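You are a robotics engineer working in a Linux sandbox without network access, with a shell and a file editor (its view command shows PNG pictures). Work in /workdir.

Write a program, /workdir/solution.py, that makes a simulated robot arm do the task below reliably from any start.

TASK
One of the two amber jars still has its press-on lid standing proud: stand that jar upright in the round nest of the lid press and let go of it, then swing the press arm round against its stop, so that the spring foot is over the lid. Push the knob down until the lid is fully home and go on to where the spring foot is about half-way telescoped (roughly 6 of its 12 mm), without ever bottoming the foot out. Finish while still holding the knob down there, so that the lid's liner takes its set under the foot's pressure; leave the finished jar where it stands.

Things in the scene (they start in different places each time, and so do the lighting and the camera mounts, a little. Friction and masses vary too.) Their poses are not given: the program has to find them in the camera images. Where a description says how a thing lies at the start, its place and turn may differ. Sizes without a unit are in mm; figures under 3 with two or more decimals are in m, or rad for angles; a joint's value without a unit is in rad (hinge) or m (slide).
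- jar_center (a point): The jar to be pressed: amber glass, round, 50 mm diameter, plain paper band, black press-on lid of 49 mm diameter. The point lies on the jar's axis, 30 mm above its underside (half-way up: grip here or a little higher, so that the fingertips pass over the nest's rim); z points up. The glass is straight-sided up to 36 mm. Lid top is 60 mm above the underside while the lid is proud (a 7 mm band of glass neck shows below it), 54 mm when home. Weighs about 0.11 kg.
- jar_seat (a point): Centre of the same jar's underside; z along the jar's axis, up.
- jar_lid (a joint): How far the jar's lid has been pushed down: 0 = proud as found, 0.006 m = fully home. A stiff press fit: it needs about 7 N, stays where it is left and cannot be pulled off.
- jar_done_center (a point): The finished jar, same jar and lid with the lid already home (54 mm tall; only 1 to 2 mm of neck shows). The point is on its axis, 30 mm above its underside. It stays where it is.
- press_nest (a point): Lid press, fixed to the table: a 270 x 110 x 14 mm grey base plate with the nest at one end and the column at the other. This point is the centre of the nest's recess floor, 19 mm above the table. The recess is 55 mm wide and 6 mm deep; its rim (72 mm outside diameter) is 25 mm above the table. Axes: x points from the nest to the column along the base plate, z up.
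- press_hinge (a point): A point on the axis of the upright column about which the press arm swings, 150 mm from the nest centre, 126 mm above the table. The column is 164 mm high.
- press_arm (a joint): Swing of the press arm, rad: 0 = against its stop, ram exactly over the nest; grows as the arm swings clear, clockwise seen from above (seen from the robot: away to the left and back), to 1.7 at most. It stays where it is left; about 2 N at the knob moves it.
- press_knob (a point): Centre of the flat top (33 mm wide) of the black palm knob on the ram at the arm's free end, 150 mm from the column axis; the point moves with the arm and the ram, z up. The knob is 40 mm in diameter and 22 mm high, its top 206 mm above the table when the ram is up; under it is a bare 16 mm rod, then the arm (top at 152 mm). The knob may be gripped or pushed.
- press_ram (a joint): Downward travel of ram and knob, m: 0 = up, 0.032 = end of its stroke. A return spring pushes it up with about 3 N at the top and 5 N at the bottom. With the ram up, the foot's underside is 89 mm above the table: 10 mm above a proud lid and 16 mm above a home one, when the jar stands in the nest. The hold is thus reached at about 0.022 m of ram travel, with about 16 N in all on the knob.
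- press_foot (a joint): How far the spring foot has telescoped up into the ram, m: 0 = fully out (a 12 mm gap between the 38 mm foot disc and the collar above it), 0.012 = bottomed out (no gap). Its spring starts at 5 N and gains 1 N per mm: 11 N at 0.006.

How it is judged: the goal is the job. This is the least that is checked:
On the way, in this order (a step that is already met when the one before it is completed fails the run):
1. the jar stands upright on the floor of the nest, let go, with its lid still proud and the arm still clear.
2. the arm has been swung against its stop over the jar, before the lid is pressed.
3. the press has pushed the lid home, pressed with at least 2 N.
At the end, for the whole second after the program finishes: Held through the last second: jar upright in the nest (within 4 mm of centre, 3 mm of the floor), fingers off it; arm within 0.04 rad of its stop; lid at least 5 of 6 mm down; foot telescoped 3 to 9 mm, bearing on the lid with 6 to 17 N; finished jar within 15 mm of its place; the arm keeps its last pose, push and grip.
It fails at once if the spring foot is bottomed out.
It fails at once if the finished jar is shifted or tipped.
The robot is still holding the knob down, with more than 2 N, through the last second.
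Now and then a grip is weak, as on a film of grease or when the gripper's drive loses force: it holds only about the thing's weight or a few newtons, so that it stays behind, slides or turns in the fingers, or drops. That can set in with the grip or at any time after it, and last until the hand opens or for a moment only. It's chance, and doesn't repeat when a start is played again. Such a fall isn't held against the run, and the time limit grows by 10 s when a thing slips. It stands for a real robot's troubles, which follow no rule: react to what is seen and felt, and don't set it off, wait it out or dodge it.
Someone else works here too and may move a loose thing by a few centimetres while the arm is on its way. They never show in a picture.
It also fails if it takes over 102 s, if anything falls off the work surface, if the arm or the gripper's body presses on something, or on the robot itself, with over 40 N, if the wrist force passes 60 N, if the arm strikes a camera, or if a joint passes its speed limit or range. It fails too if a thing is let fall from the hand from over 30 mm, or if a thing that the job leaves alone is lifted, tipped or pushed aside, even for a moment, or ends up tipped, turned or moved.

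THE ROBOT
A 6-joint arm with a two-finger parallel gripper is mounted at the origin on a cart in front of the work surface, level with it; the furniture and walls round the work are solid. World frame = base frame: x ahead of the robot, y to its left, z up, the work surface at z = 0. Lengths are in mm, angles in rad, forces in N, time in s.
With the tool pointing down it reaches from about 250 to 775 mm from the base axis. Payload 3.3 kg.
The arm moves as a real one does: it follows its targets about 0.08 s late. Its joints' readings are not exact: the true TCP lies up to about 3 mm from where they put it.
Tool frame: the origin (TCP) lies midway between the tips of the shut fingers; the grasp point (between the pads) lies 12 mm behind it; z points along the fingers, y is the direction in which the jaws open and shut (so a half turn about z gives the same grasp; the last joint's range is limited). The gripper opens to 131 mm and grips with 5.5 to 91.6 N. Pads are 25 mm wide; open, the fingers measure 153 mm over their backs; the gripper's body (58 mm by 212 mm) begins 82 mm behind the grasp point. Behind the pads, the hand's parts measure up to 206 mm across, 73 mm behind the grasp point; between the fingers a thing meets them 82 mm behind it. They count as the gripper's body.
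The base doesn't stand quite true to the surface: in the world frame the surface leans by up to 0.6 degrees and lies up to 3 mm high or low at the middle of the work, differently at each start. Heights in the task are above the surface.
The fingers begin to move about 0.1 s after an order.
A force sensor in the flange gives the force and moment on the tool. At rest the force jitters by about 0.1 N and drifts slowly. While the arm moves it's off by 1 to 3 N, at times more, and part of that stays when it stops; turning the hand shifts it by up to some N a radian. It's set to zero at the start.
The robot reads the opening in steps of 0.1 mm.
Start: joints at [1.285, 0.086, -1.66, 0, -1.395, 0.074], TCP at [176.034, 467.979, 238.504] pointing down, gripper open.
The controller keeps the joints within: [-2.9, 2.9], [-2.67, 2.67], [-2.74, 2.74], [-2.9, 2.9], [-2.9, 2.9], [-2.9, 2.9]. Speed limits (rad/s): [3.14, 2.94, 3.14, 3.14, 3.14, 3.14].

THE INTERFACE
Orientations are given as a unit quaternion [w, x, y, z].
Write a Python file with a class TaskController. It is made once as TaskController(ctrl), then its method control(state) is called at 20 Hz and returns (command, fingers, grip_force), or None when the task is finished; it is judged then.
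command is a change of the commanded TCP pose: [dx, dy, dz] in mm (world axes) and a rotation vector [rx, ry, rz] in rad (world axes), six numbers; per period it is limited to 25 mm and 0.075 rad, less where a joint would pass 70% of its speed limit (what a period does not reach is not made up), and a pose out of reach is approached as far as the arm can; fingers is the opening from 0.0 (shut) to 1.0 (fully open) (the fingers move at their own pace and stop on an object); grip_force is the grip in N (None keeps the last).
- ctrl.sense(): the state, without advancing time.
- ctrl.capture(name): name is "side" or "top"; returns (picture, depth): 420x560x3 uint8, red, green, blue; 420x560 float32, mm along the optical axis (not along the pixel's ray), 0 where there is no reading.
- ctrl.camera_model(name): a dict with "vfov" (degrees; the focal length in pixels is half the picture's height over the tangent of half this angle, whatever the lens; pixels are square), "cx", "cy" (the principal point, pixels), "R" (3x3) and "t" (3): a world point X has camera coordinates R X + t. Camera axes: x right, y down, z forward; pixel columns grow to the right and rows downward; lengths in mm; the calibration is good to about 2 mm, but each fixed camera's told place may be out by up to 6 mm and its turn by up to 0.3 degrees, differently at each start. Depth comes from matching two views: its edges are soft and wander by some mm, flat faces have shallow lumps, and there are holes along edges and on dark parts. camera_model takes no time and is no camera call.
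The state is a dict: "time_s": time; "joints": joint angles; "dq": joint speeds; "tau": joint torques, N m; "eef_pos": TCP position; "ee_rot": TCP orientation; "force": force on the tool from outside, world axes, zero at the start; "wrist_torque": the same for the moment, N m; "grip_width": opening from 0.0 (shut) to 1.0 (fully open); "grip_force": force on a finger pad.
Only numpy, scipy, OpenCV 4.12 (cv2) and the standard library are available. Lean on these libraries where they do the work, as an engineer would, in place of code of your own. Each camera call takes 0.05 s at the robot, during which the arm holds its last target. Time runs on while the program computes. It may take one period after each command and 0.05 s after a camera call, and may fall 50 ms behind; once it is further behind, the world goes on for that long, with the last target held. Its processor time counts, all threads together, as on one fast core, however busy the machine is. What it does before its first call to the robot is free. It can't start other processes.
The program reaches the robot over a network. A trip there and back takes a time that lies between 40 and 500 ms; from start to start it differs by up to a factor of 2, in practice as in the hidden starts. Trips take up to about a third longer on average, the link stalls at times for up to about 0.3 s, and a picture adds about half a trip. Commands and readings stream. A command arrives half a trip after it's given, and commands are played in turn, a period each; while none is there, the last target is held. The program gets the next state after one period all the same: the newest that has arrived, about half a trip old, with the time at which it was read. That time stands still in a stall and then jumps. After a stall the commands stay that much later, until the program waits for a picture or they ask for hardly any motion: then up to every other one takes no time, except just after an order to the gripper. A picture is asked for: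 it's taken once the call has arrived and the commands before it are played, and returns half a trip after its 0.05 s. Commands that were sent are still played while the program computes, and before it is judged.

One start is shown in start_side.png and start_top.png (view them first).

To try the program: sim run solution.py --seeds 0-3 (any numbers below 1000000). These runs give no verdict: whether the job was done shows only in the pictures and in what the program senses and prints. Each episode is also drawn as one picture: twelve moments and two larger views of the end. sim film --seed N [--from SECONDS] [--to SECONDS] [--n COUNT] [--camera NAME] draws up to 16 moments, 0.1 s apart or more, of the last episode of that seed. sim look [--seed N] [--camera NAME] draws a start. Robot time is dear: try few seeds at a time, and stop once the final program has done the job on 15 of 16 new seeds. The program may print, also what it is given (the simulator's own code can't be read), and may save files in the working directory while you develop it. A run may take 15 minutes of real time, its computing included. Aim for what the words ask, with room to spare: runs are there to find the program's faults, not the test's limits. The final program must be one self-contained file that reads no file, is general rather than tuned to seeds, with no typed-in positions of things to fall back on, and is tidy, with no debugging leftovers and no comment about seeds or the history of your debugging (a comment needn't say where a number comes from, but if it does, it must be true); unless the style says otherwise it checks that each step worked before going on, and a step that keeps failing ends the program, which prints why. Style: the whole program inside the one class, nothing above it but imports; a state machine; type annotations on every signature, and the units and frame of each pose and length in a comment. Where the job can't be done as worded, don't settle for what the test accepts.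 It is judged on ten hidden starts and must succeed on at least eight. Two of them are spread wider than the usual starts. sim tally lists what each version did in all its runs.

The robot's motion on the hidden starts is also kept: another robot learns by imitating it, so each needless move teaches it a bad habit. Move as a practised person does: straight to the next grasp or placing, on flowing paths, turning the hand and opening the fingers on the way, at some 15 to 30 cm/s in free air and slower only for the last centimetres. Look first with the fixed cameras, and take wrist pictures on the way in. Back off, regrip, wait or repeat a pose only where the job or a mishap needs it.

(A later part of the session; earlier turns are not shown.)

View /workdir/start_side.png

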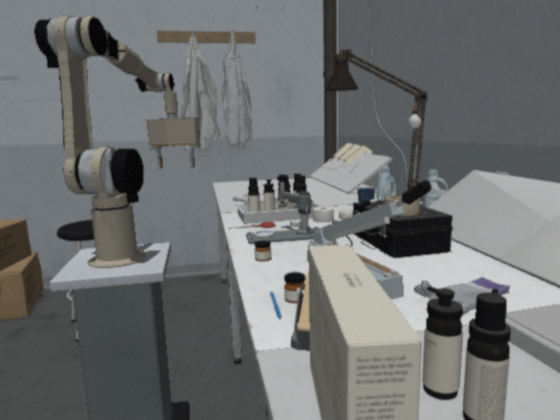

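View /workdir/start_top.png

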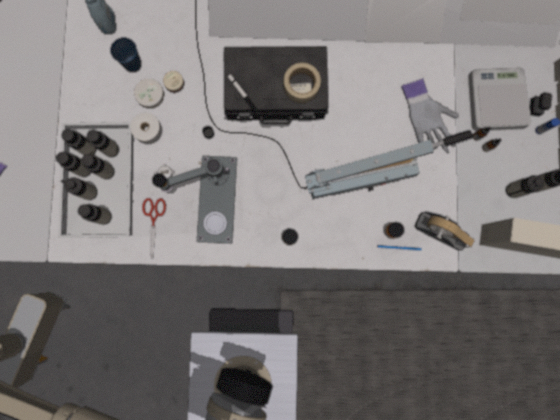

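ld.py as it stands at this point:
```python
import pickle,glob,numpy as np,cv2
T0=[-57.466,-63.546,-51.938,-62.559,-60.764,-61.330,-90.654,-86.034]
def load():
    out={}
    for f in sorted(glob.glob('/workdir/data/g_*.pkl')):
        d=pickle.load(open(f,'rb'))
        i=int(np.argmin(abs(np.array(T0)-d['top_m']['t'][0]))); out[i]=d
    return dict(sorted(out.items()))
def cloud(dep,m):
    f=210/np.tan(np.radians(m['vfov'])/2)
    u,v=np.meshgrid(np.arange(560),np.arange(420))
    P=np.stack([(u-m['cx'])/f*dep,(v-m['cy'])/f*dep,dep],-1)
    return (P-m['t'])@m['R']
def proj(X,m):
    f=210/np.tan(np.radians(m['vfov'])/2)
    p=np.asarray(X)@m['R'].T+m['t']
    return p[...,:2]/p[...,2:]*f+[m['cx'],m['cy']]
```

```bash
cd /workdir; cat > solution.py <<'E'
from collections import deque
from typing import Any, Callable, Generator, Optional

import cv2
import numpy as np
from scipy import ndimage, optimize
from scipy.spatial.transform import Rotation


class TaskController:
    """Stands the unfinished jar in the lid press, swings the arm over it and holds the knob down.

    Lengths are in mm, angles in rad, forces in N and times in s.
    world: the robot's base frame, as its joint readings give it.
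    scene: x and y as the top camera gives them, z the height above the work surface. Pictures of
           the hand give the shift between scene and world.
    pose:  [x, y, z, yaw] of the downward-pointing TCP; yaw is the heading of the tool's x axis,
           so the jaws move along yaw - pi/2.
    Each state is a generator that yields one world pose per period and returns the next state.
    """

    Steps = Generator[np.ndarray, None, Any]

    PERIOD = 0.05
    MAX_TRIES = 4

    # Jar: mm, heights above its underside.
    LID_RADIUS = 24.5
    PROUD_TOP = 60.0
    HOME_TOP = 54.0
    GRIP_HEIGHT = 20.0  # of the fingertips

    # Press: mm, heights above the work surface.
    NEST_FLOOR = 19.0
    NEST_RIM = 25.0
    NEST_RADIUS = 36.0
    ARM_LENGTH = 150.0
    ARM_TOP = 152.0
    COLUMN_TOP = 164.0
    KNOB_TOP = 206.0
    HOLD_TRAVEL = 22.0  # mm of ram travel with the foot half telescoped

    # Hand: mm, tool frame.
    FULL_OPENING = 131.0
    GRASP_OPENING = 80.0
    FACE_HEIGHT = 203.0  # the body's white top face, above the TCP
    FACE_HALF = (26.5, 102.5)  # its half sizes along tool x and y
    PUSH_OFFSET = 33.0  # from the TCP to the knob's axis, with the shut fingers' edge on the knob
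    # Boxes round the hand's parts: half sizes along tool x and y, underside above the TCP.
    BODY_BOX = (30.0, 106.0, 85.0)
    FINGER_BOX = (15.0, 51.0, 0.0)
    JAR_BOX = (25.0, 36.0, -20.0)

    GRIP_FORCE = 9.0  # light, so that the pads give way when the jar is set down
    SPEED = 270.0  # mm/s
    ACCELERATION = 600.0  # mm/s^2
    BRAKING = 350.0  # mm/s^2
    TURN_RATE = 1.3  # rad/s
    LOOK_HEIGHT = 105.0  # scene z of the TCP for the look before the grasp, mm
    CARRY_HEIGHT = 70.0  # scene z of the TCP while it carries the jar, mm

    def __init__(self, ctrl: Any) -> None:
        self.ctrl = ctrl
        self.state = ctrl.sense()
        self.cameras = {name: ctrl.camera_model(name) for name in ("top", "side")}
        self.pose = self._measured_pose()  # commanded pose, world
        self.opening = self.FULL_OPENING  # commanded, mm
        self.wrenches: deque = deque(maxlen=4)  # latest [force, moment], world axes, N and N mm
        self.tries: dict[str, int] = {}

        self.plane = np.zeros(3)  # surface in the camera's world: z = plane . [x, y, 1], mm
        self.shift = np.zeros(3)  # world minus the camera's world, mm
        self.twist = 0.0  # hand's yaw as seen minus its yaw as read, rad
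        self.obstacles = np.zeros((0, 3))  # points on everything but the jars, scene, mm
        self.jar = np.zeros(3)  # underside of the jar to be pressed, scene, mm
        self.done_jar = np.zeros(2)  # axis of the finished jar, scene, mm
        self.nest = np.zeros(2)  # centre of the nest, scene, mm
        self.hinge = np.zeros(2)  # axis of the column, scene, mm
        self.swing = 0.0  # angle of the press arm from its stop, rad
        self.look_yaw = self.pose[3]  # yaw that shows both ends of the hand from above, rad
        self.held_width = 0.0  # opening on the jar's glass, mm
        self.held_height = 0.0  # TCP above the held jar's underside, mm

        self.steps = self._survey()

    def control(self, state: dict) -> Optional[tuple[np.ndarray, float, float]]:
        self.state = state
        self.wrenches.append(np.r_[state["force"], 1000.0 * np.asarray(state["wrist_torque"])])
        while self.steps is not None:
            try:
                target = next(self.steps)
            except StopIteration as end:
                self.steps = end.value() if end.value else None
                continue
            move = target - self.pose
            self.pose = target.copy()
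            command = np.r_[move[:3], 0.0, 0.0, move[3]]
            return command, self.opening / self.FULL_OPENING, self.GRIP_FORCE
        return None

    # ------------------------------------------------------------------ states

    def _survey(self) -> Steps:
        """Find the press and the jars, and tell the jars apart."""
        picture, depth = self.ctrl.capture("top")
        side_picture, side_depth = self.ctrl.capture("side")
        self._fit_surface(depth)
        cloud = self._scene_cloud(depth)
        lids = [lid for lid in self._find_lids(picture, cloud) if lid[2] < 70.0]
        if len(lids) < 2 or not self._find_press(picture, cloud):
            yield self.pose
            return self._retry(self._survey, "the press and two jars were not all found")
        lids = lids[:2]
        scores = [self._proudness(lid, side_picture, side_depth) for lid in lids]
        proud = int(np.argmax(scores))
        self.jar = np.r_[lids[proud][:2], 0.0]
        self.done_jar = lids[1 - proud][:2]
        self._map_obstacles(cloud)
        return self._approach

    def _approach(self) -> Steps:
        """Stop just short of the jar and look again: for the jar, and for the hand itself."""
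        self.opening = self.GRASP_OPENING
        goal = self._to_world(self._lookout())
        rise = self.pose.copy()
        rise[2] = max(rise[2], goal[2])
        yield from self._travel([rise, goal], [25.0])
        picture, cloud = yield from self._look()
        if not self._find_hand(picture, cloud, 1.0):
            return self._retry(self._approach, "the hand was not found in the top picture")
        if not self._track_jars(picture, cloud):
            return self._retry(self._approach, "the jar was not seen standing upright")
        return self._grasp

    def _grasp(self) -> Steps:
        """Come down round the jar and close on its glass."""
        height = self.jar[2] + self.GRIP_HEIGHT
        yaw = self._grasp_yaw(height)
        above = self._to_world([*self.jar[:2], max(self.LOOK_HEIGHT, self.jar[2] + 95.0), yaw])
        goal = self._to_world([*self.jar[:2], height, yaw])
        yield from self._travel([above, goal], [35.0])
        self.opening = 0.0
        yield from self._await_fingers(lambda: self._width() < 55.0)
        self.held_width = self._width()
        self.held_height = self._to_scene(self._measured_pose())[2] - self.jar[2]
        if abs(self.held_width - 50.0) > 3.0:
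            yield from self._release()
            return self._retry(self._approach, "the fingers did not close on the jar")
        return self._carry

    def _carry(self) -> Steps:
        """Carry the jar low, round whatever is in the way, to just above the nest."""
        route = [self._to_world(pose) for pose in self._carry_route()]
        arrived = yield from self._travel(route, [20.0, 90.0, 20.0], abort=self._slipped)
        return self._place if arrived else self._recover

    def _recover(self) -> Steps:
        """The jar has slipped: set it down if it still hangs by its lid, then start afresh."""
        yield from self._hold(6)
        here = self._to_scene(self.pose)
        if self._width() > 40.0:
            if np.linalg.norm(here[:2] - self.nest) < 120.0:
                high = self.NEST_RIM + self.PROUD_TOP + 3.0
                yield from self._travel([self._to_world([*here[:2], high, here[3]]),
                                         self._to_world([*self.nest, high, self._nest_yaw()])], [5.0])
                return self._place
            yield from self._travel([self._to_world([*here[:2], self.PROUD_TOP + 3.0, here[3]])])
            yield from self._lower(self.PROUD_TOP + 3.0 - self.GRIP_HEIGHT)
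        self.jar = np.r_[here[:2], 0.0]
        yield from self._release()
        return self._retry(self._approach, "the jar slipped in the fingers")

    def _place(self) -> Steps:
        """Line the hand up with the nest, lower the jar to the floor by feel and let go."""
        picture, cloud = yield from self._look()
        if self._width() < 40.0:
            return self._recover
        shift_z = self.shift[2]
        if not self._find_hand(picture, cloud, 0.3):
            return self._retry(self._place, "the hand was not found above the nest")
        self.held_height += 0.0 * shift_z
        floor = self._to_world([*self.nest, self.NEST_FLOOR + self.held_height, self.pose[3]])
        above = np.r_[floor[:2], self.pose[2], floor[3]]
        if self._slipped():
            yield from self._travel([above])
        else:
            yield from self._travel([floor + [0, 0, 16.0, 0], floor + [0, 0, 8.0, 0]], [6.0], 12.0)
        for _ in range(self.MAX_TRIES):
            touch = yield from self._lower(self.pose[2] - floor[2] + 6.0)
            if touch is None or touch[2] - floor[2] < 3.0:
                break
            if not (yield from self._step_off_rim(touch)):
                yield from self._lower(4.0)
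                break
        self.jar = np.r_[self.nest, self.NEST_FLOOR]
        yield from self._release()
        return self._reach_knob

    def _reach_knob(self) -> Steps:
        """Go over the knob to its far side, shutting the fingers, and check the jar from there."""
        behind = self._behind_knob(self.swing, 10.0)
        over = np.r_[behind[:2], self.KNOB_TOP + 22.0, behind[3]]
        here = self._to_scene(self.pose)
        clear = np.r_[here[:2], max(here[2], 135.0), here[3]]
        climb = np.r_[0.65 * here[:2] + 0.35 * over[:2], over[2], here[3]]
        for pose in self._path([self._to_world(p) for p in (clear, climb, over, behind)],
                               [40.0, 50.0, 22.0]):
            if self._to_scene(pose)[2] > 110.0:
                self.opening = 0.0
            yield pose
        picture, cloud = yield from self._look()
        if self._track_jars(picture, cloud) and np.linalg.norm(self.jar[:2] - self.nest) < 4.5:
            return self._swing_arm
        yield from self._travel([self._to_world(over), self._to_world(climb)], [22.0])
        return self._retry(self._approach, "the jar does not stand in the nest")

    def _swing_arm(self) -> Steps:
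        """Push the knob round its arc with the edge of the shut fingers until the stop is felt."""
        last = 4.0 / self.ARM_LENGTH
        arc = [self._behind_knob(angle, 0.0) for angle in np.linspace(self.swing, last, 24)]
        yield from self._travel([self._to_world(pose) for pose in arc], [5.0] * len(arc), 4.0,
                                gentle=16.0, abort=lambda: self._load() > 20.0)
        stop = self._to_world(self._behind_knob(0.0, 0.0))
        ahead = -np.array([np.cos(stop[3]), np.sin(stop[3]), 0.0])
        touch = yield from self._feel(ahead, 14.0, 4.0, 5.0)
        if touch is not None and abs((touch - stop[:3]) @ ahead) < 6.0:
            return self._press
        back = self.pose - np.r_[6.0 * ahead, 0.0]
        yield from self._travel([back, back + [0, 0, 45.0, 0]], [5.0])
        yield from self._travel([self._to_world([self.nest[0] - 110.0, self.nest[1],
                                                 self.KNOB_TOP + 25.0, self.pose[3]])])
        _, cloud = yield from self._look()
        self.swing = self._find_swing(cloud)
        return self._retry(self._reach_knob, "the press arm did not come to its stop")

    def _press(self) -> Steps:
        """Step up onto the knob and push it down by the holding travel from where it is met."""
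        yaw = self.pose[3]
        top = self._to_world([*self.nest, self.KNOB_TOP, yaw])
        route = [top + [0, 0, 14.0, 0], top + [0, 0, 5.0, 0]]
        if self.pose[2] < top[2] and np.linalg.norm(self.pose[:2] - top[:2]) > 20.0:
            back = self.pose + [4.0 * np.cos(yaw), 4.0 * np.sin(yaw), 1.0, 0.0]
            route = [back, np.r_[back[:2], route[0][2], yaw]] + route
        yield from self._travel(route, [3.0, 10.0, 10.0][-len(route) + 1:], 12.0)
        touch = yield from self._feel(np.array([0.0, 0.0, -1.0]), 16.0, 12.0, 1.8, lead=6.0)
        if touch is not None:
            free = self.free_wrench[2]
            goal = np.r_[top[:2], touch[2] - self.HOLD_TRAVEL, yaw]
            yield from self._travel([goal], speed=14.0, start_speed=12.0,
                                    abort=lambda: self.state["force"][2] - free > 19.5)
            yield from self._hold(12)
            force = np.mean(self.wrenches, axis=0)[2] - free
            travel = touch[2] - self.state["eef_pos"][2]
            if 12.5 < force < 19.5 and travel > self.HOLD_TRAVEL - 2.0:
                print(f"Holding the knob {travel:.1f} mm down with {force:.1f} N.")
                return None
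        yield from self._travel([top + [0, 0, 14.0, 0]])
        return self._retry(self._press, "the knob did not give the travel and force expected")

    def _retry(self, state: Callable, reason: str) -> Optional[Callable]:
        """Return the state to try again, or None, which ends the program, after too many tries."""
        self.tries[reason] = self.tries.get(reason, 0) + 1
        if self.tries[reason] >= self.MAX_TRIES:
            print(f"Giving up: {reason}.")
            return None
        print(f"Trying again: {reason}.")
        return state

    # ------------------------------------------------------------------ motion and touch

    def _path(self, route: list[np.ndarray], blends: list[float], end_speed: float = 0.0,
              speed: float = SPEED, start_speed: float = 0.0, gentle: float = 0.0) -> np.ndarray:
        """One world pose per period along a route of world poses.

        Corners are rounded from blends mm away, and the first gentle mm are taken slowly.
        """
        corners = [self.pose, *route]
        curve = [self.pose]
        u = np.linspace(0.0, 1.0, 20)[:, None]
        for before, corner, after, blend in zip(corners, corners[1:], corners[2:], blends):
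            first, last = (corner + (end - corner) * min(
                0.5, blend / max(np.linalg.norm((end - corner)[:3]), 1e-6)) for end in (before, after))
            curve.extend((1 - u) ** 2 * first + 2 * u * (1 - u) * corner + u ** 2 * last)
        curve = np.array([*curve, corners[-1]])
        lever = np.array([1.0, 1.0, 1.0, 20.0])  # lets a pure turn count as some distance
        along = np.r_[0.0, np.cumsum(np.linalg.norm(np.diff(curve, axis=0) * lever, axis=1))]
        if along[-1] < 0.05:
            return curve[-1:]
        s, step = np.linspace(0.0, along[-1], max(8, int(along[-1])), retstep=True)
        poses = np.column_stack([np.interp(s, along, column) for column in curve.T])
        heading = np.gradient(poses, step, axis=0)
        bend = np.linalg.norm(np.gradient(heading[:, :3], step, axis=0), axis=1)
        bend = ndimage.uniform_filter1d(bend, 5, mode="nearest")
        limit = np.minimum(np.sqrt(1.5 * self.ACCELERATION / np.maximum(bend, 1e-9)),
                           self.TURN_RATE / np.maximum(np.abs(heading[:, 3]), 1e-9))
        limit = np.minimum(limit, np.where(s < gentle, 50.0, speed)) ** 2
        limit[0], limit[-1] = start_speed ** 2, end_speed ** 2
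        gain, loss = 2.0 * self.ACCELERATION * s, 2.0 * self.BRAKING * s
        limit = np.minimum.accumulate(limit - gain) + gain
        limit = np.minimum.accumulate((limit + loss)[::-1])[::-1] - loss
        pace = np.sqrt(np.maximum(limit, 0.0))
        clock = np.r_[0.0, np.cumsum(2.0 * step / (pace[1:] + pace[:-1]))]
        ticks = np.linspace(0.0, clock[-1], int(np.ceil(clock[-1] / self.PERIOD)) + 1)[1:]
        return np.column_stack([np.interp(ticks, clock, column) for column in poses.T])

    def _travel(self, route: list[np.ndarray], blends: Optional[list[float]] = None,
                end_speed: float = 0.0, abort: Optional[Callable[[], bool]] = None,
                **pace: float) -> Steps:
        """Follow a route of world poses. Brakes and returns False if abort turns true."""
        move = np.zeros(4)
        for pose in self._path(route, blends or [], end_speed, **pace):
            if abort and abort():
                for share in (0.6, 0.3):
                    yield self.pose + share * move
                return False
            move = pose - self.pose
            yield pose
        return True

    def _hold(self, periods: int) -> Steps:
        for _ in range(periods):
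            yield self.pose

    def _feel(self, direction: np.ndarray, distance: float, speed: float, force: float,
              lead: Optional[float] = None) -> Steps:
        """Creep along a world direction until it pushes back with the given force.

        Returns the TCP's world position at the touch, or None after distance mm without one.
        The target is never more than lead mm ahead of the readings, which bounds the force on
        a rigid contact however late they come.
        """
        lead = lead or 0.4 * speed
        start = self.pose[:3].copy()
        free: deque = deque([np.mean(self.wrenches, axis=0)], maxlen=8)
        idle = 0
        while idle < 20:
            position = np.asarray(self.state["eef_pos"])
            self.free_wrench = np.median(free, axis=0)
            push = (self.free_wrench - self.wrenches[-1])[:3] @ direction
            if push > force:
                return position
            if push < 0.5 * force:
                free.append(self.wrenches[-1])
            step = min(speed * self.PERIOD, distance - (self.pose[:3] - start) @ direction,
                       lead - (self.pose[:3] - position) @ direction)
            idle = idle + 1 if step < 0.01 else 0
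            yield self.pose + np.r_[max(step, 0.0) * direction, 0.0]
        return None

    def _lower(self, distance: float) -> Steps:
        """Lower the jar until it stands; one held by its lid very gently, to keep the lid proud."""
        speed, force = (3.0, 2.0) if self._slipped() else (9.0, 3.5)
        return (yield from self._feel(np.array([0.0, 0.0, -1.0]), distance, speed, force))

    def _step_off_rim(self, touch: np.ndarray) -> Steps:
        """Move the jar away from the point it rests on; touch is the TCP there (world, mm).

        Returns False if the nest's wall is in the way, which means the jar is inside already.
        """
        yield from self._hold(8)
        loaded = np.mean(self.wrenches, axis=0)
        yield from self._travel([np.r_[self.pose[:2], touch[2] + 1.5, self.pose[3]]])
        yield from self._hold(10)
        wrench = loaded - np.mean(self.wrenches, axis=0)
        below_sensor = np.array([0.0, 0.0, -217.0 - self.held_height])  # jar's underside, mm
        moment = wrench[3:] - np.cross(below_sensor, wrench[:3])
        away = np.array([moment[1], -moment[0], 0.0])
        away /= max(np.linalg.norm(away), 1e-9)
        wall = yield from self._feel(away, 2.5, 4.0, 4.0)
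        if wall is not None:
            yield from self._travel([np.r_[wall[:2] - 1.5 * away[:2], self.pose[2:]]])
        return wall is None

    def _release(self) -> Steps:
        self.opening = self.GRASP_OPENING
        yield from self._await_fingers(lambda: self._width() > 56.0, settle=False)

    def _await_fingers(self, there: Callable[[], bool], settle: bool = True) -> Steps:
        """Wait until the opening is as asked and, with settle, has stopped changing."""
        width, time = self._width(), self.state["time_s"]
        for _ in range(40):
            yield self.pose
            if self.state["time_s"] > time:
                if there() and (not settle or abs(self._width() - width) < 0.15):
                    return
                width, time = self._width(), self.state["time_s"]

    def _look(self) -> Steps:
        """Take a top picture with the arm at rest. Returns it and its scene points."""
        yield from self._hold(2)
        picture, depth = self.ctrl.capture("top")
        self.state = self.ctrl.sense()
        return picture, self._scene_cloud(depth)

    def _measured_pose(self) -> np.ndarray:
        w, x, y, z = self.state["ee_rot"]
        axis = Rotation.from_quat([x, y, z, w]).as_matrix()[:, 0]
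        return np.r_[self.state["eef_pos"], np.arctan2(axis[1], axis[0])]

    def _width(self) -> float:
        return self.state["grip_width"] * self.FULL_OPENING

    def _load(self) -> float:
        return float(np.linalg.norm(self.state["force"]))

    def _slipped(self) -> bool:
        """Whether the pads have left the glass; the lid is 1 mm narrower."""
        return self._width() < self.held_width - 0.6

    # ------------------------------------------------------------------ planning (scene poses)

    def _to_world(self, pose: Any) -> np.ndarray:
        return np.array(pose, float) + np.r_[self.shift, 0.0] + [0, 0, self._surface(pose), 0]

    def _to_scene(self, pose: np.ndarray) -> np.ndarray:
        pose = pose - np.r_[self.shift, 0.0]
        return pose - [0, 0, self._surface(pose), 0]

    def _surface(self, points: Any) -> np.ndarray:
        """Height of the work surface in the camera's world at the points' x and y, mm."""
        return np.asarray(points)[..., :2] @ self.plane[:2] + self.plane[2]

    def _room(self, poses: np.ndarray, boxes: list[tuple[float, float, float]]) -> float:
        """Least sideways gap (mm) between the hand's boxes at the poses and what stands round."""
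        lid = self.done_jar + 25.0 * self._ring(24)
        points = np.vstack([self.obstacles, np.c_[lid, np.full(len(lid), self.HOME_TOP)]])
        gap = 100.0
        for pose in poses:
            offset = points[:, :2] - pose[:2]
            c, s = np.cos(pose[3]), np.sin(pose[3])
            local = np.abs(offset @ [[c, -s], [s, c]])
            for half_x, half_y, underside in boxes:
                outside = local[points[:, 2] > pose[2] + underside - 10.0] - [half_x, half_y]
                if len(outside):
                    gap = min(gap, np.linalg.norm(np.maximum(outside, 0.0), axis=1).min())
        return gap

    def _lookout(self) -> np.ndarray:
        """A pose close to the jar from which neither hand nor wrist hides it from the top camera."""
        camera = self.cameras["top"]
        eye = -camera["R"].T @ camera["t"]
        sight = self.jar[:2] + (eye[:2] - self.jar[:2]) * 400.0 / eye[2]  # at the wrist's height
        misses = self.tries.get("the jar was not seen standing upright", 0)
        pose = np.r_[sight + [-20.0 - 50.0 * misses, 110.0 + 30.0 * misses],
                     self.LOOK_HEIGHT, self.look_yaw]
        while pose[0] > 280.0 and self._room([pose], [self.BODY_BOX, self.FINGER_BOX]) < 25.0:
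            pose[0] -= 20.0
        return pose

    def _nest_yaw(self) -> float:
        """Yaw that keeps the hand's body clear of both the column and the swung-out arm."""
        axis = self.hinge - self.nest
        return float(np.arctan2(axis[1], axis[0]) + np.pi / 4)

    def _grasp_yaw(self, height: float) -> float:
        """The yaw that needs least turning among those that leave room at the grasp."""
        ideal = 0.5 * (self.pose[3] + self._nest_yaw())
        yaws = ideal + np.linspace(-np.pi / 2, np.pi / 2, 19)
        room = [self._room([np.r_[self.jar[:2], height, yaw]], [self.BODY_BOX, self.FINGER_BOX])
                for yaw in yaws]
        return float(yaws[np.argmax(np.minimum(room, 22.0) - 4.0 * np.abs(yaws - ideal))])

    def _carry_route(self) -> list[np.ndarray]:
        """The straightest low route to the nest that has room; failing that, one over the top."""
        start = self._to_scene(self.pose)
        start[2] = max(self.CARRY_HEIGHT, start[2] + 30.0)
        goal = np.r_[self.nest, self.CARRY_HEIGHT, self._nest_yaw()]
        line = goal - start
        length = max(np.linalg.norm(line[:2]), 1.0)
        across = np.array([line[1], -line[0], 0.0, 0.0]) / length
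        share = np.clip((self.done_jar - start[:2]) @ line[:2] / length ** 2, 0.15, 0.85)
        for bulge in sorted(np.arange(-120.0, 121.0, 20.0), key=abs):
            via = start + share * line + bulge * across
            first, last = (via + (end - via) * min(0.5, 90.0 / max(np.linalg.norm(end - via), 1.0))
                           for end in (start, goal))
            apex = 0.25 * first + 0.5 * via + 0.25 * last
            poses = np.vstack([np.linspace(a, b, 4) for a, b in
                               ((start, first), (first, apex), (apex, last), (last, goal))])
            boxes = [self.JAR_BOX, self.BODY_BOX]
            if self._over_table(apex) and self._room(poses, boxes) > min(
                    18.0, self._room([start, goal], boxes) - 3.0):
                return [start, via, goal]
        up = np.array([0.0, 0.0, 35.0, 0.0])
        return [start + up, start + share * line + up, goal + up, goal]

    def _over_table(self, pose: np.ndarray) -> bool:
        return bool(np.linalg.norm(self.drop_offs - pose[:2], axis=1).min(initial=1e3) > 30.0)

    def _behind_knob(self, swing: float, gap: float) -> np.ndarray:
        """Pose with the shut fingers gap mm short of pushing the knob on from this swing."""
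        axis = self.hinge - self.nest
        heading = np.arctan2(axis[1], axis[0]) - swing
        knob = self.hinge - self.ARM_LENGTH * np.array([np.cos(heading), np.sin(heading)])
        yaw = heading + np.pi / 2
        tcp = knob + (self.PUSH_OFFSET + gap) * np.array([np.cos(yaw), np.sin(yaw)])
        return np.r_[tcp, self.KNOB_TOP - 19.0, yaw]

    # ------------------------------------------------------------------ vision

    @staticmethod
    def _ring(count: int) -> np.ndarray:
        angles = np.linspace(0.0, 2.0 * np.pi, count, endpoint=False)
        return np.c_[np.cos(angles), np.sin(angles)]

    def _focal(self, name: str) -> float:
        return 210.0 / np.tan(np.radians(self.cameras[name]["vfov"]) / 2.0)

    def _scene_cloud(self, depth: np.ndarray, name: str = "top") -> np.ndarray:
        """Scene point of each pixel, NaN where there is no reading."""
        camera, focal = self.cameras[name], self._focal(name)
        rows, columns = np.indices(depth.shape)
        rays = np.dstack([(columns - camera["cx"]) / focal, (rows - camera["cy"]) / focal,
                          np.ones(depth.shape)])
        cloud = (rays * np.where(depth > 0, depth, np.nan)[..., None] - camera["t"]) @ camera["R"]
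        cloud[..., 2] -= self._surface(cloud)
        return cloud

    def _sample(self, image: np.ndarray, xy: np.ndarray, z: Any, name: str = "top") -> np.ndarray:
        """Values of a one-channel image where the scene points (xy, z) appear in it."""
        camera = self.cameras[name]
        points = np.concatenate([xy, (z + self._surface(xy))[..., None]], axis=-1)
        local = points @ camera["R"].T + camera["t"]
        pixels = self._focal(name) * local[..., :2] / local[..., 2:] + [camera["cx"], camera["cy"]]
        return ndimage.map_coordinates(image, [pixels[..., 1], pixels[..., 0]], np.float32,
                                       order=1, mode="nearest")

    @staticmethod
    def _mean_within(image: np.ndarray, inner: float, outer: float) -> np.ndarray:
        """Mean over a ring (radii in pixels) round each pixel, leaving out NaNs."""
        reach = int(np.ceil(outer))
        radius = np.hypot(*np.mgrid[-reach:reach + 1, -reach:reach + 1])
        kernel = ((radius >= inner) & (radius <= outer)).astype(np.float32)
        known = np.isfinite(image)
        total = cv2.filter2D(np.where(known, image, 0).astype(np.float32), -1, kernel)
        return total / np.maximum(cv2.filter2D(known.astype(np.float32), -1, kernel), 0.5)

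    @staticmethod
    def _in_reach(cloud: np.ndarray) -> np.ndarray:
        radius = np.hypot(cloud[..., 0], cloud[..., 1])
        return (radius > 280.0) & (radius < 775.0) & (cloud[..., 0] > 200.0)

    def _pixel_size(self) -> float:
        """Width of a top-camera pixel on the work surface, mm."""
        camera = self.cameras["top"]
        return float((-camera["R"].T @ camera["t"])[2] / self._focal("top"))

    def _fit_surface(self, depth: np.ndarray) -> None:
        self.plane = np.zeros(3)
        cloud = self._scene_cloud(depth)
        points = cloud[self._in_reach(cloud) & (np.abs(cloud[..., 2]) < 25.0)
                       & (np.abs(cloud[..., 1]) < 450.0)]
        terms = np.c_[points[:, :2], np.ones(len(points))]
        self.plane = np.array([0.0, 0.0, np.median(points[:, 2])])
        for band in (12.0, 9.0, 8.0, 8.0):
            near = np.abs(terms @ self.plane - points[:, 2]) < band
            self.plane = np.linalg.lstsq(terms[near], points[near, 2], rcond=None)[0]
        self.shift = np.array([0.0, 0.0, -np.mean(terms @ self.plane)])

    def _map_obstacles(self, cloud: np.ndarray) -> None:
        """Keep points on all that stands near the work, and those where the surface ends."""
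        smooth = cv2.medianBlur(np.nan_to_num(cloud[..., 2]).astype(np.float32), 3)
        standing = (smooth > 11.0) & (np.abs(smooth - cloud[..., 2]) < 15.0) & self._in_reach(cloud)
        points = np.dstack([cloud[..., :2], smooth])[::2, ::2][standing[::2, ::2]]
        for jar in (self.jar[:2], self.done_jar):
            points = points[np.linalg.norm(points[:, :2] - jar, axis=1) > 38.0]
        self.obstacles = points
        grid = np.mgrid[200.0:780.0:10.0, -600.0:600.0:10.0].reshape(2, -1).T
        self.drop_offs = grid[self._sample(smooth, grid, 0.0) < -50.0]

    def _fit_circle(self, gray: np.ndarray, centre: np.ndarray, z: float, radius: float,
                    sign: float) -> tuple[np.ndarray, float]:
        """Centre (scene, mm) of a disc at height z, and the share of its outline that fits.

        sign is +1 for a dark disc on a light ground and -1 for a light disc on a dark one.
        """
        normals = self._ring(60)
        for reach in (9.0, 5.0, 4.0):
            radii = np.arange(radius - reach, radius + reach, 0.25)
            rays = centre + normals[:, None] * radii[:, None]
            slope = sign * ndimage.gaussian_filter1d(self._sample(gray, rays, z), 5.0, order=1,
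                                                     mode="nearest")
            edges = centre + normals * radii[slope.argmax(axis=1), None]
            fit = optimize.least_squares(
                lambda p: np.r_[np.linalg.norm(edges - p[:2], axis=1) - p[2], p[2] - radius],
                np.r_[centre, radius], loss="cauchy", f_scale=0.7)
            centre = fit.x[:2]
        return centre, float(np.mean(np.abs(fit.fun + fit.x[2] - radius) < 1.8))

    def _find_lids(self, picture: np.ndarray, cloud: np.ndarray) -> list[np.ndarray]:
        """Centres of the jar lids' tops (scene, mm), the most convincing first."""
        gray = picture.mean(axis=2, dtype=np.float32)
        height, pixel = cloud[..., 2], self._pixel_size()
        top = self._mean_within(height, 0.0, 17.0 / pixel)
        shade = self._mean_within(gray, 0.0, 21.0 / pixel)
        contrast = 1.0 - shade / np.maximum(self._mean_within(gray, 29.0 / pixel, 38.0 / pixel), 1.0)
        xy = np.dstack([self._mean_within(cloud[..., i], 0.0, 17.0 / pixel) for i in (0, 1)])
        peaks = ((contrast > 0.3) & (contrast == ndimage.maximum_filter(contrast, 9))
                 & (top > 45.0) & (top < 95.0) & self._in_reach(xy))
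        lids = []
        for row, column in np.argwhere(peaks):
            z = top[row, column]
            centre, share = self._fit_circle(np.log(gray + 10.0), xy[row, column], z - 2.0,
                                             self.LID_RADIUS, 1.0)
            around = self._sample(height, centre + self._ring(40) * [[[38.0]], [[44.0]], [[50.0]]], 0.0)
            low = around < z - 35.0
            if share > 0.55 and low.mean() > 0.4:
                ground = around[np.abs(around) < 10.0]
                lumps = 0.5 * ground.mean() if len(ground) > 30 else 0.0
                lids.append((share * contrast[row, column], np.r_[centre, z - lumps]))
        return [lid for _, lid in sorted(lids, key=lambda found: -found[0])]

    def _proudness(self, lid: np.ndarray, picture: np.ndarray, depth: np.ndarray) -> float:
        """Log odds that this lid is proud, from its height and the amber showing below it."""
        odds = (lid[2] - 0.5 * (self.PROUD_TOP + self.HOME_TOP)) * 6.0 / 1.5 ** 2
        band = self._amber_band(lid[:2], picture, depth)
        return float(odds if band is None else odds + np.clip(4.0 * (band - 11.5), -10.0, 10.0))

    def _amber_band(self, jar: np.ndarray, picture: np.ndarray, depth: np.ndarray) -> Optional[float]:
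        """Height (mm) of the glass between paper and lid in the side picture; None if hidden."""
        camera = self.cameras["side"]
        towards = (-camera["R"].T @ camera["t"])[:2] - jar
        towards /= np.linalg.norm(towards)
        across = np.array([-towards[1], towards[0]])
        z, sideways = np.mgrid[10.0:66.0:0.5, -40.0:41.0:1.0]
        xy = jar + 23.0 * towards + sideways[..., None] * across
        amber = self._sample(picture[..., 0].astype(np.float32) - picture[..., 2], xy, z, "side")
        cloud = self._scene_cloud(depth, "side")
        nearer = self._sample((cloud[..., :2] - jar) @ towards - 23.0, xy, z, "side")
        strength = ndimage.uniform_filter(np.where(np.abs(nearer) < 30.0, amber, 0.0), (14, 40))
        row, column = np.unravel_index(strength.argmax(), strength.shape)
        middle = slice(max(column - 10, 0), column + 11)
        if np.mean(np.abs(nearer[max(row - 24, 0):row + 24, middle]) < 30.0) < 0.85:
            return None
        profile = amber[:, middle].mean(axis=1)
        if profile[row] - profile.min() < 15.0:
            return None
        runs, _ = ndimage.label(profile > 0.5 * (profile[max(row - 6, 0):row + 7].max() + profile.min()))
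        return 0.5 * float(np.sum(runs == runs[row])) if runs[row] else None

    def _track_jars(self, picture: np.ndarray, cloud: np.ndarray) -> bool:
        """Update the jars' places. Returns whether the one to be pressed was seen."""
        lids = self._find_lids(picture, cloud)
        if not lids:
            return False
        moved = np.array([[np.linalg.norm(lid[:2] - jar) for lid in lids]
                          for jar in (self.jar[:2], self.done_jar)])
        seen = False
        for jar, index in zip(*optimize.linear_sum_assignment(np.sqrt(moved))):
            if jar == 0 and moved[jar, index] < 250.0:
                on_press = lids[index][2] > self.PROUD_TOP + 8.0
                self.jar = np.r_[lids[index][:2], lids[index][2] - self.PROUD_TOP if on_press else 0.0]
                seen = True
            elif jar == 1 and moved[jar, index] < 70.0:
                self.done_jar = lids[index][:2]
        return seen

    def _find_press(self, picture: np.ndarray, cloud: np.ndarray) -> bool:
        """Find the nest, a light disc on the raised plate, with the column an arm's length away."""
        gray = picture.mean(axis=2, dtype=np.float32)
        height, pixel = cloud[..., 2], self._pixel_size()
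        disc, plate = (0.0, 32.0 / pixel), (40.0 / pixel, 51.0 / pixel)
        contrast = self._mean_within(gray, *disc) / np.maximum(self._mean_within(gray, *plate), 1.0)
        fits = ((np.abs(self._mean_within(height, *disc) - 21.0) < 7.0)
                & (np.abs(self._mean_within(height, *plate) - 14.0) < 6.0))
        xy = np.dstack([self._mean_within(cloud[..., i], 0.0, 3.0) for i in (0, 1)])
        peaks = fits & self._in_reach(xy) & (contrast > 1.05)
        peaks &= contrast == ndimage.maximum_filter(np.where(peaks, contrast, 0.0), 15)
        column_top = cloud[np.abs(height - self.COLUMN_TOP) < 8.0][:, :2]
        for row, column in sorted(np.argwhere(peaks), key=lambda peak: -contrast[tuple(peak)]):
            nest, share = self._fit_circle(gray, xy[row, column], self.NEST_RIM - 2.0,
                                           self.NEST_RADIUS, -1.0)
            headings = self._ring(360)
            lines = nest + headings[:, None] * np.arange(45.0, 100.0, 5.0)[:, None]
            on_plate = np.mean(self._sample(height, lines, 14.0) > 7.0, axis=1) > 0.6
            gaps = np.linalg.norm(nest + self.ARM_LENGTH * headings[:, None] - column_top, axis=2)
            votes = np.sum(gaps < 18.0, axis=1) * on_plate
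            if share < 0.5 or votes.max() < 25:
                continue
            hinge = column_top[gaps[votes.argmax()] < 22.0].mean(axis=0)
            self.nest = nest
            self.hinge = nest + self.ARM_LENGTH * (hinge - nest) / np.linalg.norm(hinge - nest)
            self.swing = self._find_swing(cloud)
            return True
        return False

    def _find_swing(self, cloud: np.ndarray) -> float:
        """Swing of the press arm (rad), from the points on its bar and its knob."""
        points = cloud[(cloud[..., 2] > self.ARM_TOP - 15.0) & (cloud[..., 2] < self.KNOB_TOP + 12.0)]
        offset, axis = points[:, :2] - self.hinge, self.nest - self.hinge
        radius = np.linalg.norm(offset, axis=1)
        angle = np.arctan2(offset @ [axis[1], -axis[0]], offset @ axis)
        near = (radius > 50.0) & (radius < self.ARM_LENGTH + 20.0)
        radius, angle = radius[near], angle[near]
        swings = np.arange(-0.1, 1.85, 0.02)
        swing = swings[np.argmax([np.sum(radius * np.abs(angle - s) < 12.0) for s in swings])]
        for _ in range(3):
            on_arm = radius * np.abs(angle - swing) < 24.0
            if on_arm.any():
                swing = np.average(angle[on_arm], weights=radius[on_arm] ** 2)
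        return float(swing)

    def _find_hand(self, picture: np.ndarray, cloud: np.ndarray, trust: float) -> bool:
        """Update the scene-to-world shift from the outline of the hand's white top face.

        trust is the weight that the face's height in this picture gets against earlier ones.
        """
        pose = self._measured_pose()
        c, s = np.cos(pose[3]), np.sin(pose[3])
        axes = np.array([[c, s], [-s, c]])  # rows: across and along the face, world
        half = np.array(self.FACE_HALF)
        blue = picture[..., 2].astype(np.float32)
        local = (cloud[..., :2] - pose[:2] + self.shift[:2]) @ axes.T
        expected = self._to_scene(pose)[2] + self.FACE_HEIGHT
        face = np.all(np.abs(local) < half - 8.0, axis=2) & (np.abs(cloud[..., 2] - expected) < 22.0)
        if face.sum() < 60:
            return False
        white = np.percentile(blue[face], 70)
        z = np.median(cloud[..., 2][face & (blue > 0.92 * white)])
        on_face = ((np.abs(cloud[..., 2] - z) < 15.0) | np.isnan(cloud[..., 2])) & (blue > 0.85 * white)
        on_face = on_face.astype(np.float32)

        sides = [(sign * half[0], y, sign, 0.0) for sign in (-1, 1) for y in np.arange(-90, 91, 3.0)]
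        ends = [(x, sign * half[1], 0.0, sign) for sign in (-1, 1) for x in np.arange(-14, 15, 1.0)]
        outline, normals = (part @ axes for part in np.hsplit(np.array(sides + ends), 2))
        shade = np.maximum(blue / white, 0.7)

        trials = pose[:2] + np.mgrid[-21.0:22.0:1.5, -21.0:22.0:1.5].reshape(2, -1).T
        points = trials[:, None] + outline[::2]
        drop = (self._sample(shade, points - 3.0 * normals[::2], z)
                - self._sample(shade, points + 2.0 * normals[::2], z))
        inside = self._sample(on_face, points - 7.0 * normals[::2], z)
        centre = trials[np.argmax(np.sum(np.minimum(drop, 0.15) * inside, axis=1))]

        steps = np.arange(-7.0, 5.0, 0.25)
        profiles = self._sample(shade, centre + outline[:, None] + normals[:, None] * steps[:, None], z)
        level = profiles[:, :6].mean(axis=1)
        fallen = profiles < 0.87 * level[:, None]
        good = (fallen.any(axis=1) & (level > 0.9)
                & (self._sample(on_face, centre + outline - 8.0 * normals, z) > 0.7))
        if good[:len(sides)].sum() < 20 or good[len(sides):].sum() < 12:
            return False
        turn = outline[:, 0] * normals[:, 1] - outline[:, 1] * normals[:, 0]
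        terms = np.c_[normals, turn / 100.0, np.ones(len(turn))][good]
        offsets = steps[fallen.argmax(axis=1)][good]
        fit = optimize.least_squares(
            lambda p: np.r_[terms @ p - offsets, 0.7 * (p[2] - 100.0 * self.twist)],
            np.zeros(4), loss="soft_l1", f_scale=0.7)
        self.twist = fit.x[2] / 100.0
        self.shift[:2] = pose[:2] - centre - fit.x[:2]
        self.shift[2] += trust * (expected - z)
        return True
E
cat > t1.py <<'E'
from ld import *
import time
from solution import TaskController as T
np.set_printoptions(precision=1,suppress=True,linewidth=200)
class C:
    def __init__(s,d,st,tm,sm): s.d,s.st,s.m=d,st,{'top':tm,'side':sm}
    def sense(s): return s.st
    def camera_model(s,n): return s.m[n]
    def capture(s,n): return s.d[n]
def survey(c):
    t=T(c); t0=time.process_time()
    try: next(t.steps); print('FAIL')
    except StopIteration: pass
    dt=time.process_time()-t0
    pic,dep=c.d['top']; L=t._find_lids(pic,t._scene_cloud(dep))
    print('%.2fs'%dt,'nest',t.nest,'hinge',t.hinge,'sw %.3f'%t.swing,'jar',t.jar[:2],[(l,t._amber_band(l[:2],*c.d['side'])) for l in L],len(t.obstacles))
    return t
if __name__=='__main__':
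  D=load(); ims=[]
  for i,d in D.items():
    for fr in (0,1):
        t=survey(C({n:d[n][fr] for n in('top','side')},d['st'],d['top_m'],d['side_m']))
    im=cv2.resize(d['top'][1][0][...,::-1],None,fx=3,fy=3,interpolation=cv2.INTER_CUBIC)
    b=t._behind_knob(t.swing,-33)
    for xy,z,r in((t.nest,25,36),(t.hinge,164,16),(b[:2],200,20),(t.jar[:2],60,24.5)):
        P=xy+r*t._ring(16); uv=proj(np.c_[P,z+t._surface(P)],d['top_m'])*3+1
        for q in uv: cv2.circle(im,tuple(q.round().astype(int)),1,(0,0,255),-1)
    ims.append(im[390:780,440:1220])
  cv2.imwrite('pics/o.png',np.vstack([np.hstack(ims[i:i+2]) for i in(0,2,4,6)]))
  e=pickle.load(open('data/e_62559.pkl','rb')); s0=e['shots'][0]
  c=C(s0,s0['st'],e['top'],e['side']); t=survey(c)
  for s in e['shots'][1:]:
    t.state=s['st']; t0=time.process_time(); cl=t._scene_cloud(s['top'][1]); ok=t._find_hand(s['top'][0],cl,1.); t1=time.process_time(); L=t._find_lids(s['top'][0],cl)
    print(ok,t.shift,'%.2f'%(t.twist*57.3),L,t1-t0,time.process_time()-t1)
E
OMP_NUM_THREADS=1 python3 t1.py
```

View /workdir/pics/o.png

```text
0.33s nest [510.2  70.5] hinge [657.3  41.2] sw 1.409 jar [517.9 -84.8] [(array([ 495. , -296.2,   52.2]), 12.0), (array([517.9, -84.8,  58. ]), 16.0)] 2594
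0.28s nest [510.2  70.5] hinge [657.5  41.9] sw 1.419 jar [517.7 -85. ] [(array([ 494.9, -295.9,   53.2]), 11.5), (array([517.7, -85. ,  58.9]), 16.0)] 2636
0.29s nest [500.2  32.8] hinge [647.6  60.3] sw 1.241 jar [616.  428.4] [(array([ 421.3, -388.8,   59.1]), 16.0), (array([616. , 428.4,  65.5]), None)] 2576
0.29s nest [500.   32.8] hinge [647.5  60.2] sw 1.236 jar [ 421.4 -388.9] [(array([ 421.4, -388.9,   59.2]), 16.5), (array([ 416.6, -105.4,   52.5]), 12.0), (array([616.8, 430.7,  61.1]), None)] 2622
0.29s nest [476.8 159.3] hinge [624.3 131.9] sw 1.316 jar [ 443.4 -387.9] [(array([ 443.4, -387.9,   57.8]), 17.0), (array([ 475.2, -169.1,   53.2]), None), (array([616.7, 115.2,  83.5]), None)] 2466
0.28s nest [476.9 159.3] hinge [624.5 132.9] sw 1.322 jar [ 442.9 -387.1] [(array([ 475.2, -169.2,   52.8]), None), (array([ 442.9, -387.1,   58.2]), 17.0)] 2513
0.30s nest [501.8 114.6] hinge [651.7 118.3] sw 1.151 jar [ 494.2 -214.8] [(array([ 398.5, -310.8,   52.3]), 10.5), (array([ 494.2, -214.8,   59.9]), 14.5), (array([484.5, 408.2,  84.3]), None), (array([556.3, 456.3,  80.8]), None), (array([618.5, 411. ,  80.7]), None), (array([ 446.5, -611.5,   46. ]), None)] 2554
0.31s nest [501.7 114.6] hinge [651.7 117.9] sw 1.145 jar [ 494.7 -214.7] [(array([ 494.7, -214.7,   58.4]), 14.5), (array([ 398.7, -310.9,   52.4]), 10.5), (array([618.3, 410.3,  83.2]), None), (array([556. , 456.4,  77.6]), None), (array([484.5, 407.4,  85.1]), None)] 2546
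0.33s nest [496.5  80.3] hinge [644.5  55.8] sw 1.365 jar [465.3 -90.7] [(array([465.3, -90.7,  57.2]), 13.5), (array([ 465.1, -276.7,   54.1]), 11.0), (array([613.5, 415.2,  85.9]), None), (array([552.3, 462.2,  87.3]), None), (array([ 469. , -550.6,   45.2]), None), (array([ 440.7, -605.9,   44.7]), None), (array([622.1,  35.8,  48.4]), None)] 2719
0.30s nest [496.5  80.2] hinge [644.4  54.8] sw 1.353 jar [465.3 -90.6] [(array([ 465.2, -276.5,   54.3]), 11.5), (array([465.3, -90.6,  57.9]), 13.5), (array([552.4, 461.8,  85.6]), None), (array([615. , 418.3,  75.6]), None)] 2719
0.28s nest [475.3  62.3] hinge [624.4  46.6] sw 1.128 jar [ 445.6 -257.5] [(array([ 449. , -337.9,   51.8]), 11.0), (array([ 445.6, -257.5,   59.4]), None), (array([554.5, 460.9,  88.3]), None), (array([617.2, 414.8,  85.1]), None)] 2495
0.29s nest [475.5  62.3] hinge [624.6  46.1] sw 1.127 jar [ 445.3 -257.4] [(array([ 449. , -338.1,   51.5]), 11.0), (array([ 445.3, -257.4,   60.3]), None), (array([554.4, 459.8,  90.9]), None), (array([617.3, 414.8,  86. ]), None)] 2491
0.31s nest [450.2   9.8] hinge [600.    1.6] sw 1.472 jar [ 512.4 -353.5] [(array([ 429.4, -122.8,   49.8]), 12.5), (array([ 512.4, -353.5,   58.7]), 16.0), (array([484.1, 414.2,  79.5]), None), (array([617.7, 414.7,  84.8]), None), (array([554.8, 460.5,  87.6]), None)] 2498
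0.31s nest [450.1   9.9] hinge [599.9   2.3] sw 1.476 jar [ 512.9 -354. ] [(array([ 429.5, -122.9,   51.3]), 12.5), (array([ 512.9, -354. ,   58.1]), 16.0), (array([617.5, 414.4,  85.1]), None), (array([483.5, 413.9,  80. ]), None), (array([554. , 460.3,  89.5]), None)] 2559
0.29s nest [460.8  13.4] hinge [609.6  -5.3] sw 1.212 jar [ 445.4 -286.7] [(array([ 469.5, -190.6,   53.7]), None), (array([ 445.4, -286.7,   56.6]), 13.0), (array([555.5, 461.3,  87.6]), None)] 2630
0.29s nest [460.8  13.4] hinge [609.9  -3.1] sw 1.215 jar [ 445.2 -286.3] [(array([ 469.4, -190.7,   53.2]), None), (array([ 445.2, -286.3,   55.7]), 13.0), (array([555.8, 461.7,  87.1]), None)] 2601
0.41s nest [501.8 114.6] hinge [651.7 118.3] sw 1.151 jar [ 494.2 -214.8] [(array([ 398.5, -310.8,   52.3]), 10.5), (array([ 494.2, -214.8,   59.9]), 15.0), (array([484.5, 408.2,  84.3]), None), (array([556.3, 456.3,  80.8]), None), (array([618.5, 411. ,  80.7]), None), (array([ 446.5, -611.5,   46. ]), None)] 2554
True [-2.1  4.8 -7.1] 1.12 [array([ 482.1, -193.2,   58.5]), array([618.6, 410. ,  81.9]), array([555.9, 455.9,  79.3]), array([ 398.9, -313.5,   52.9]), array([484.3, 407.2,  86.1]), array([ 445.8, -610.5,   50.9])] 0.04241277199999871 0.17296710400000137
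True [-2.7  4.2 -8.5] 1.26 [array([619.3, 412. ,  77.6]), array([556.7, 457.1,  75.3]), array([484.1, 407.1,  87.7]), array([ 447.9, -612.1,   47.6]), array([638.7,  96.6,  49.1])] 0.04334093399999972 0.15762711600000046
True [-2.4  4.8 -7.3] 0.78 [array([ 398.3, -310.5,   54.1]), array([484.2, 407.2,  87.4]), array([557.2, 460. ,  71.2]), array([618.8, 411. ,  79.9]), array([636.9,  96.5,  49. ])] 0.04775077999999944 0.19082270200000018
True [-2.6  4.  -5.9] 0.82 [array([ 481.8, -193. ,   59.8]), array([ 398.4, -310.7,   52.3]), array([618.5, 410.8,  81.4]), array([484.6, 409. ,  82.2]), array([556.4, 456.8,  79.9]), array([ 445.7, -609.9,   50.5]), array([639.5,  97.1,  45.3])] 0.046205586999999326 0.17039072400000066
True [-2.1  3.8 -6.2] 0.87 [array([ 398.5, -310.5,   54.8]), array([ 482. , -193.3,   57.7]), array([618.7, 410.8,  80.7]), array([556.5, 457.3,  75.5]), array([484.1, 406. ,  90.5]), array([ 446. , -610.7,   48.6])] 0.03939360999999941 0.21245955800000083
True [-2.9  5.3 -6.1] 0.68 [array([ 398.6, -310.6,   54. ]), array([ 482.1, -193.1,   60. ]), array([619. , 411.2,  79.9]), array([ 446.8, -609.5,   50.3])] 0.04812599400000117 0.16087200700000004
```

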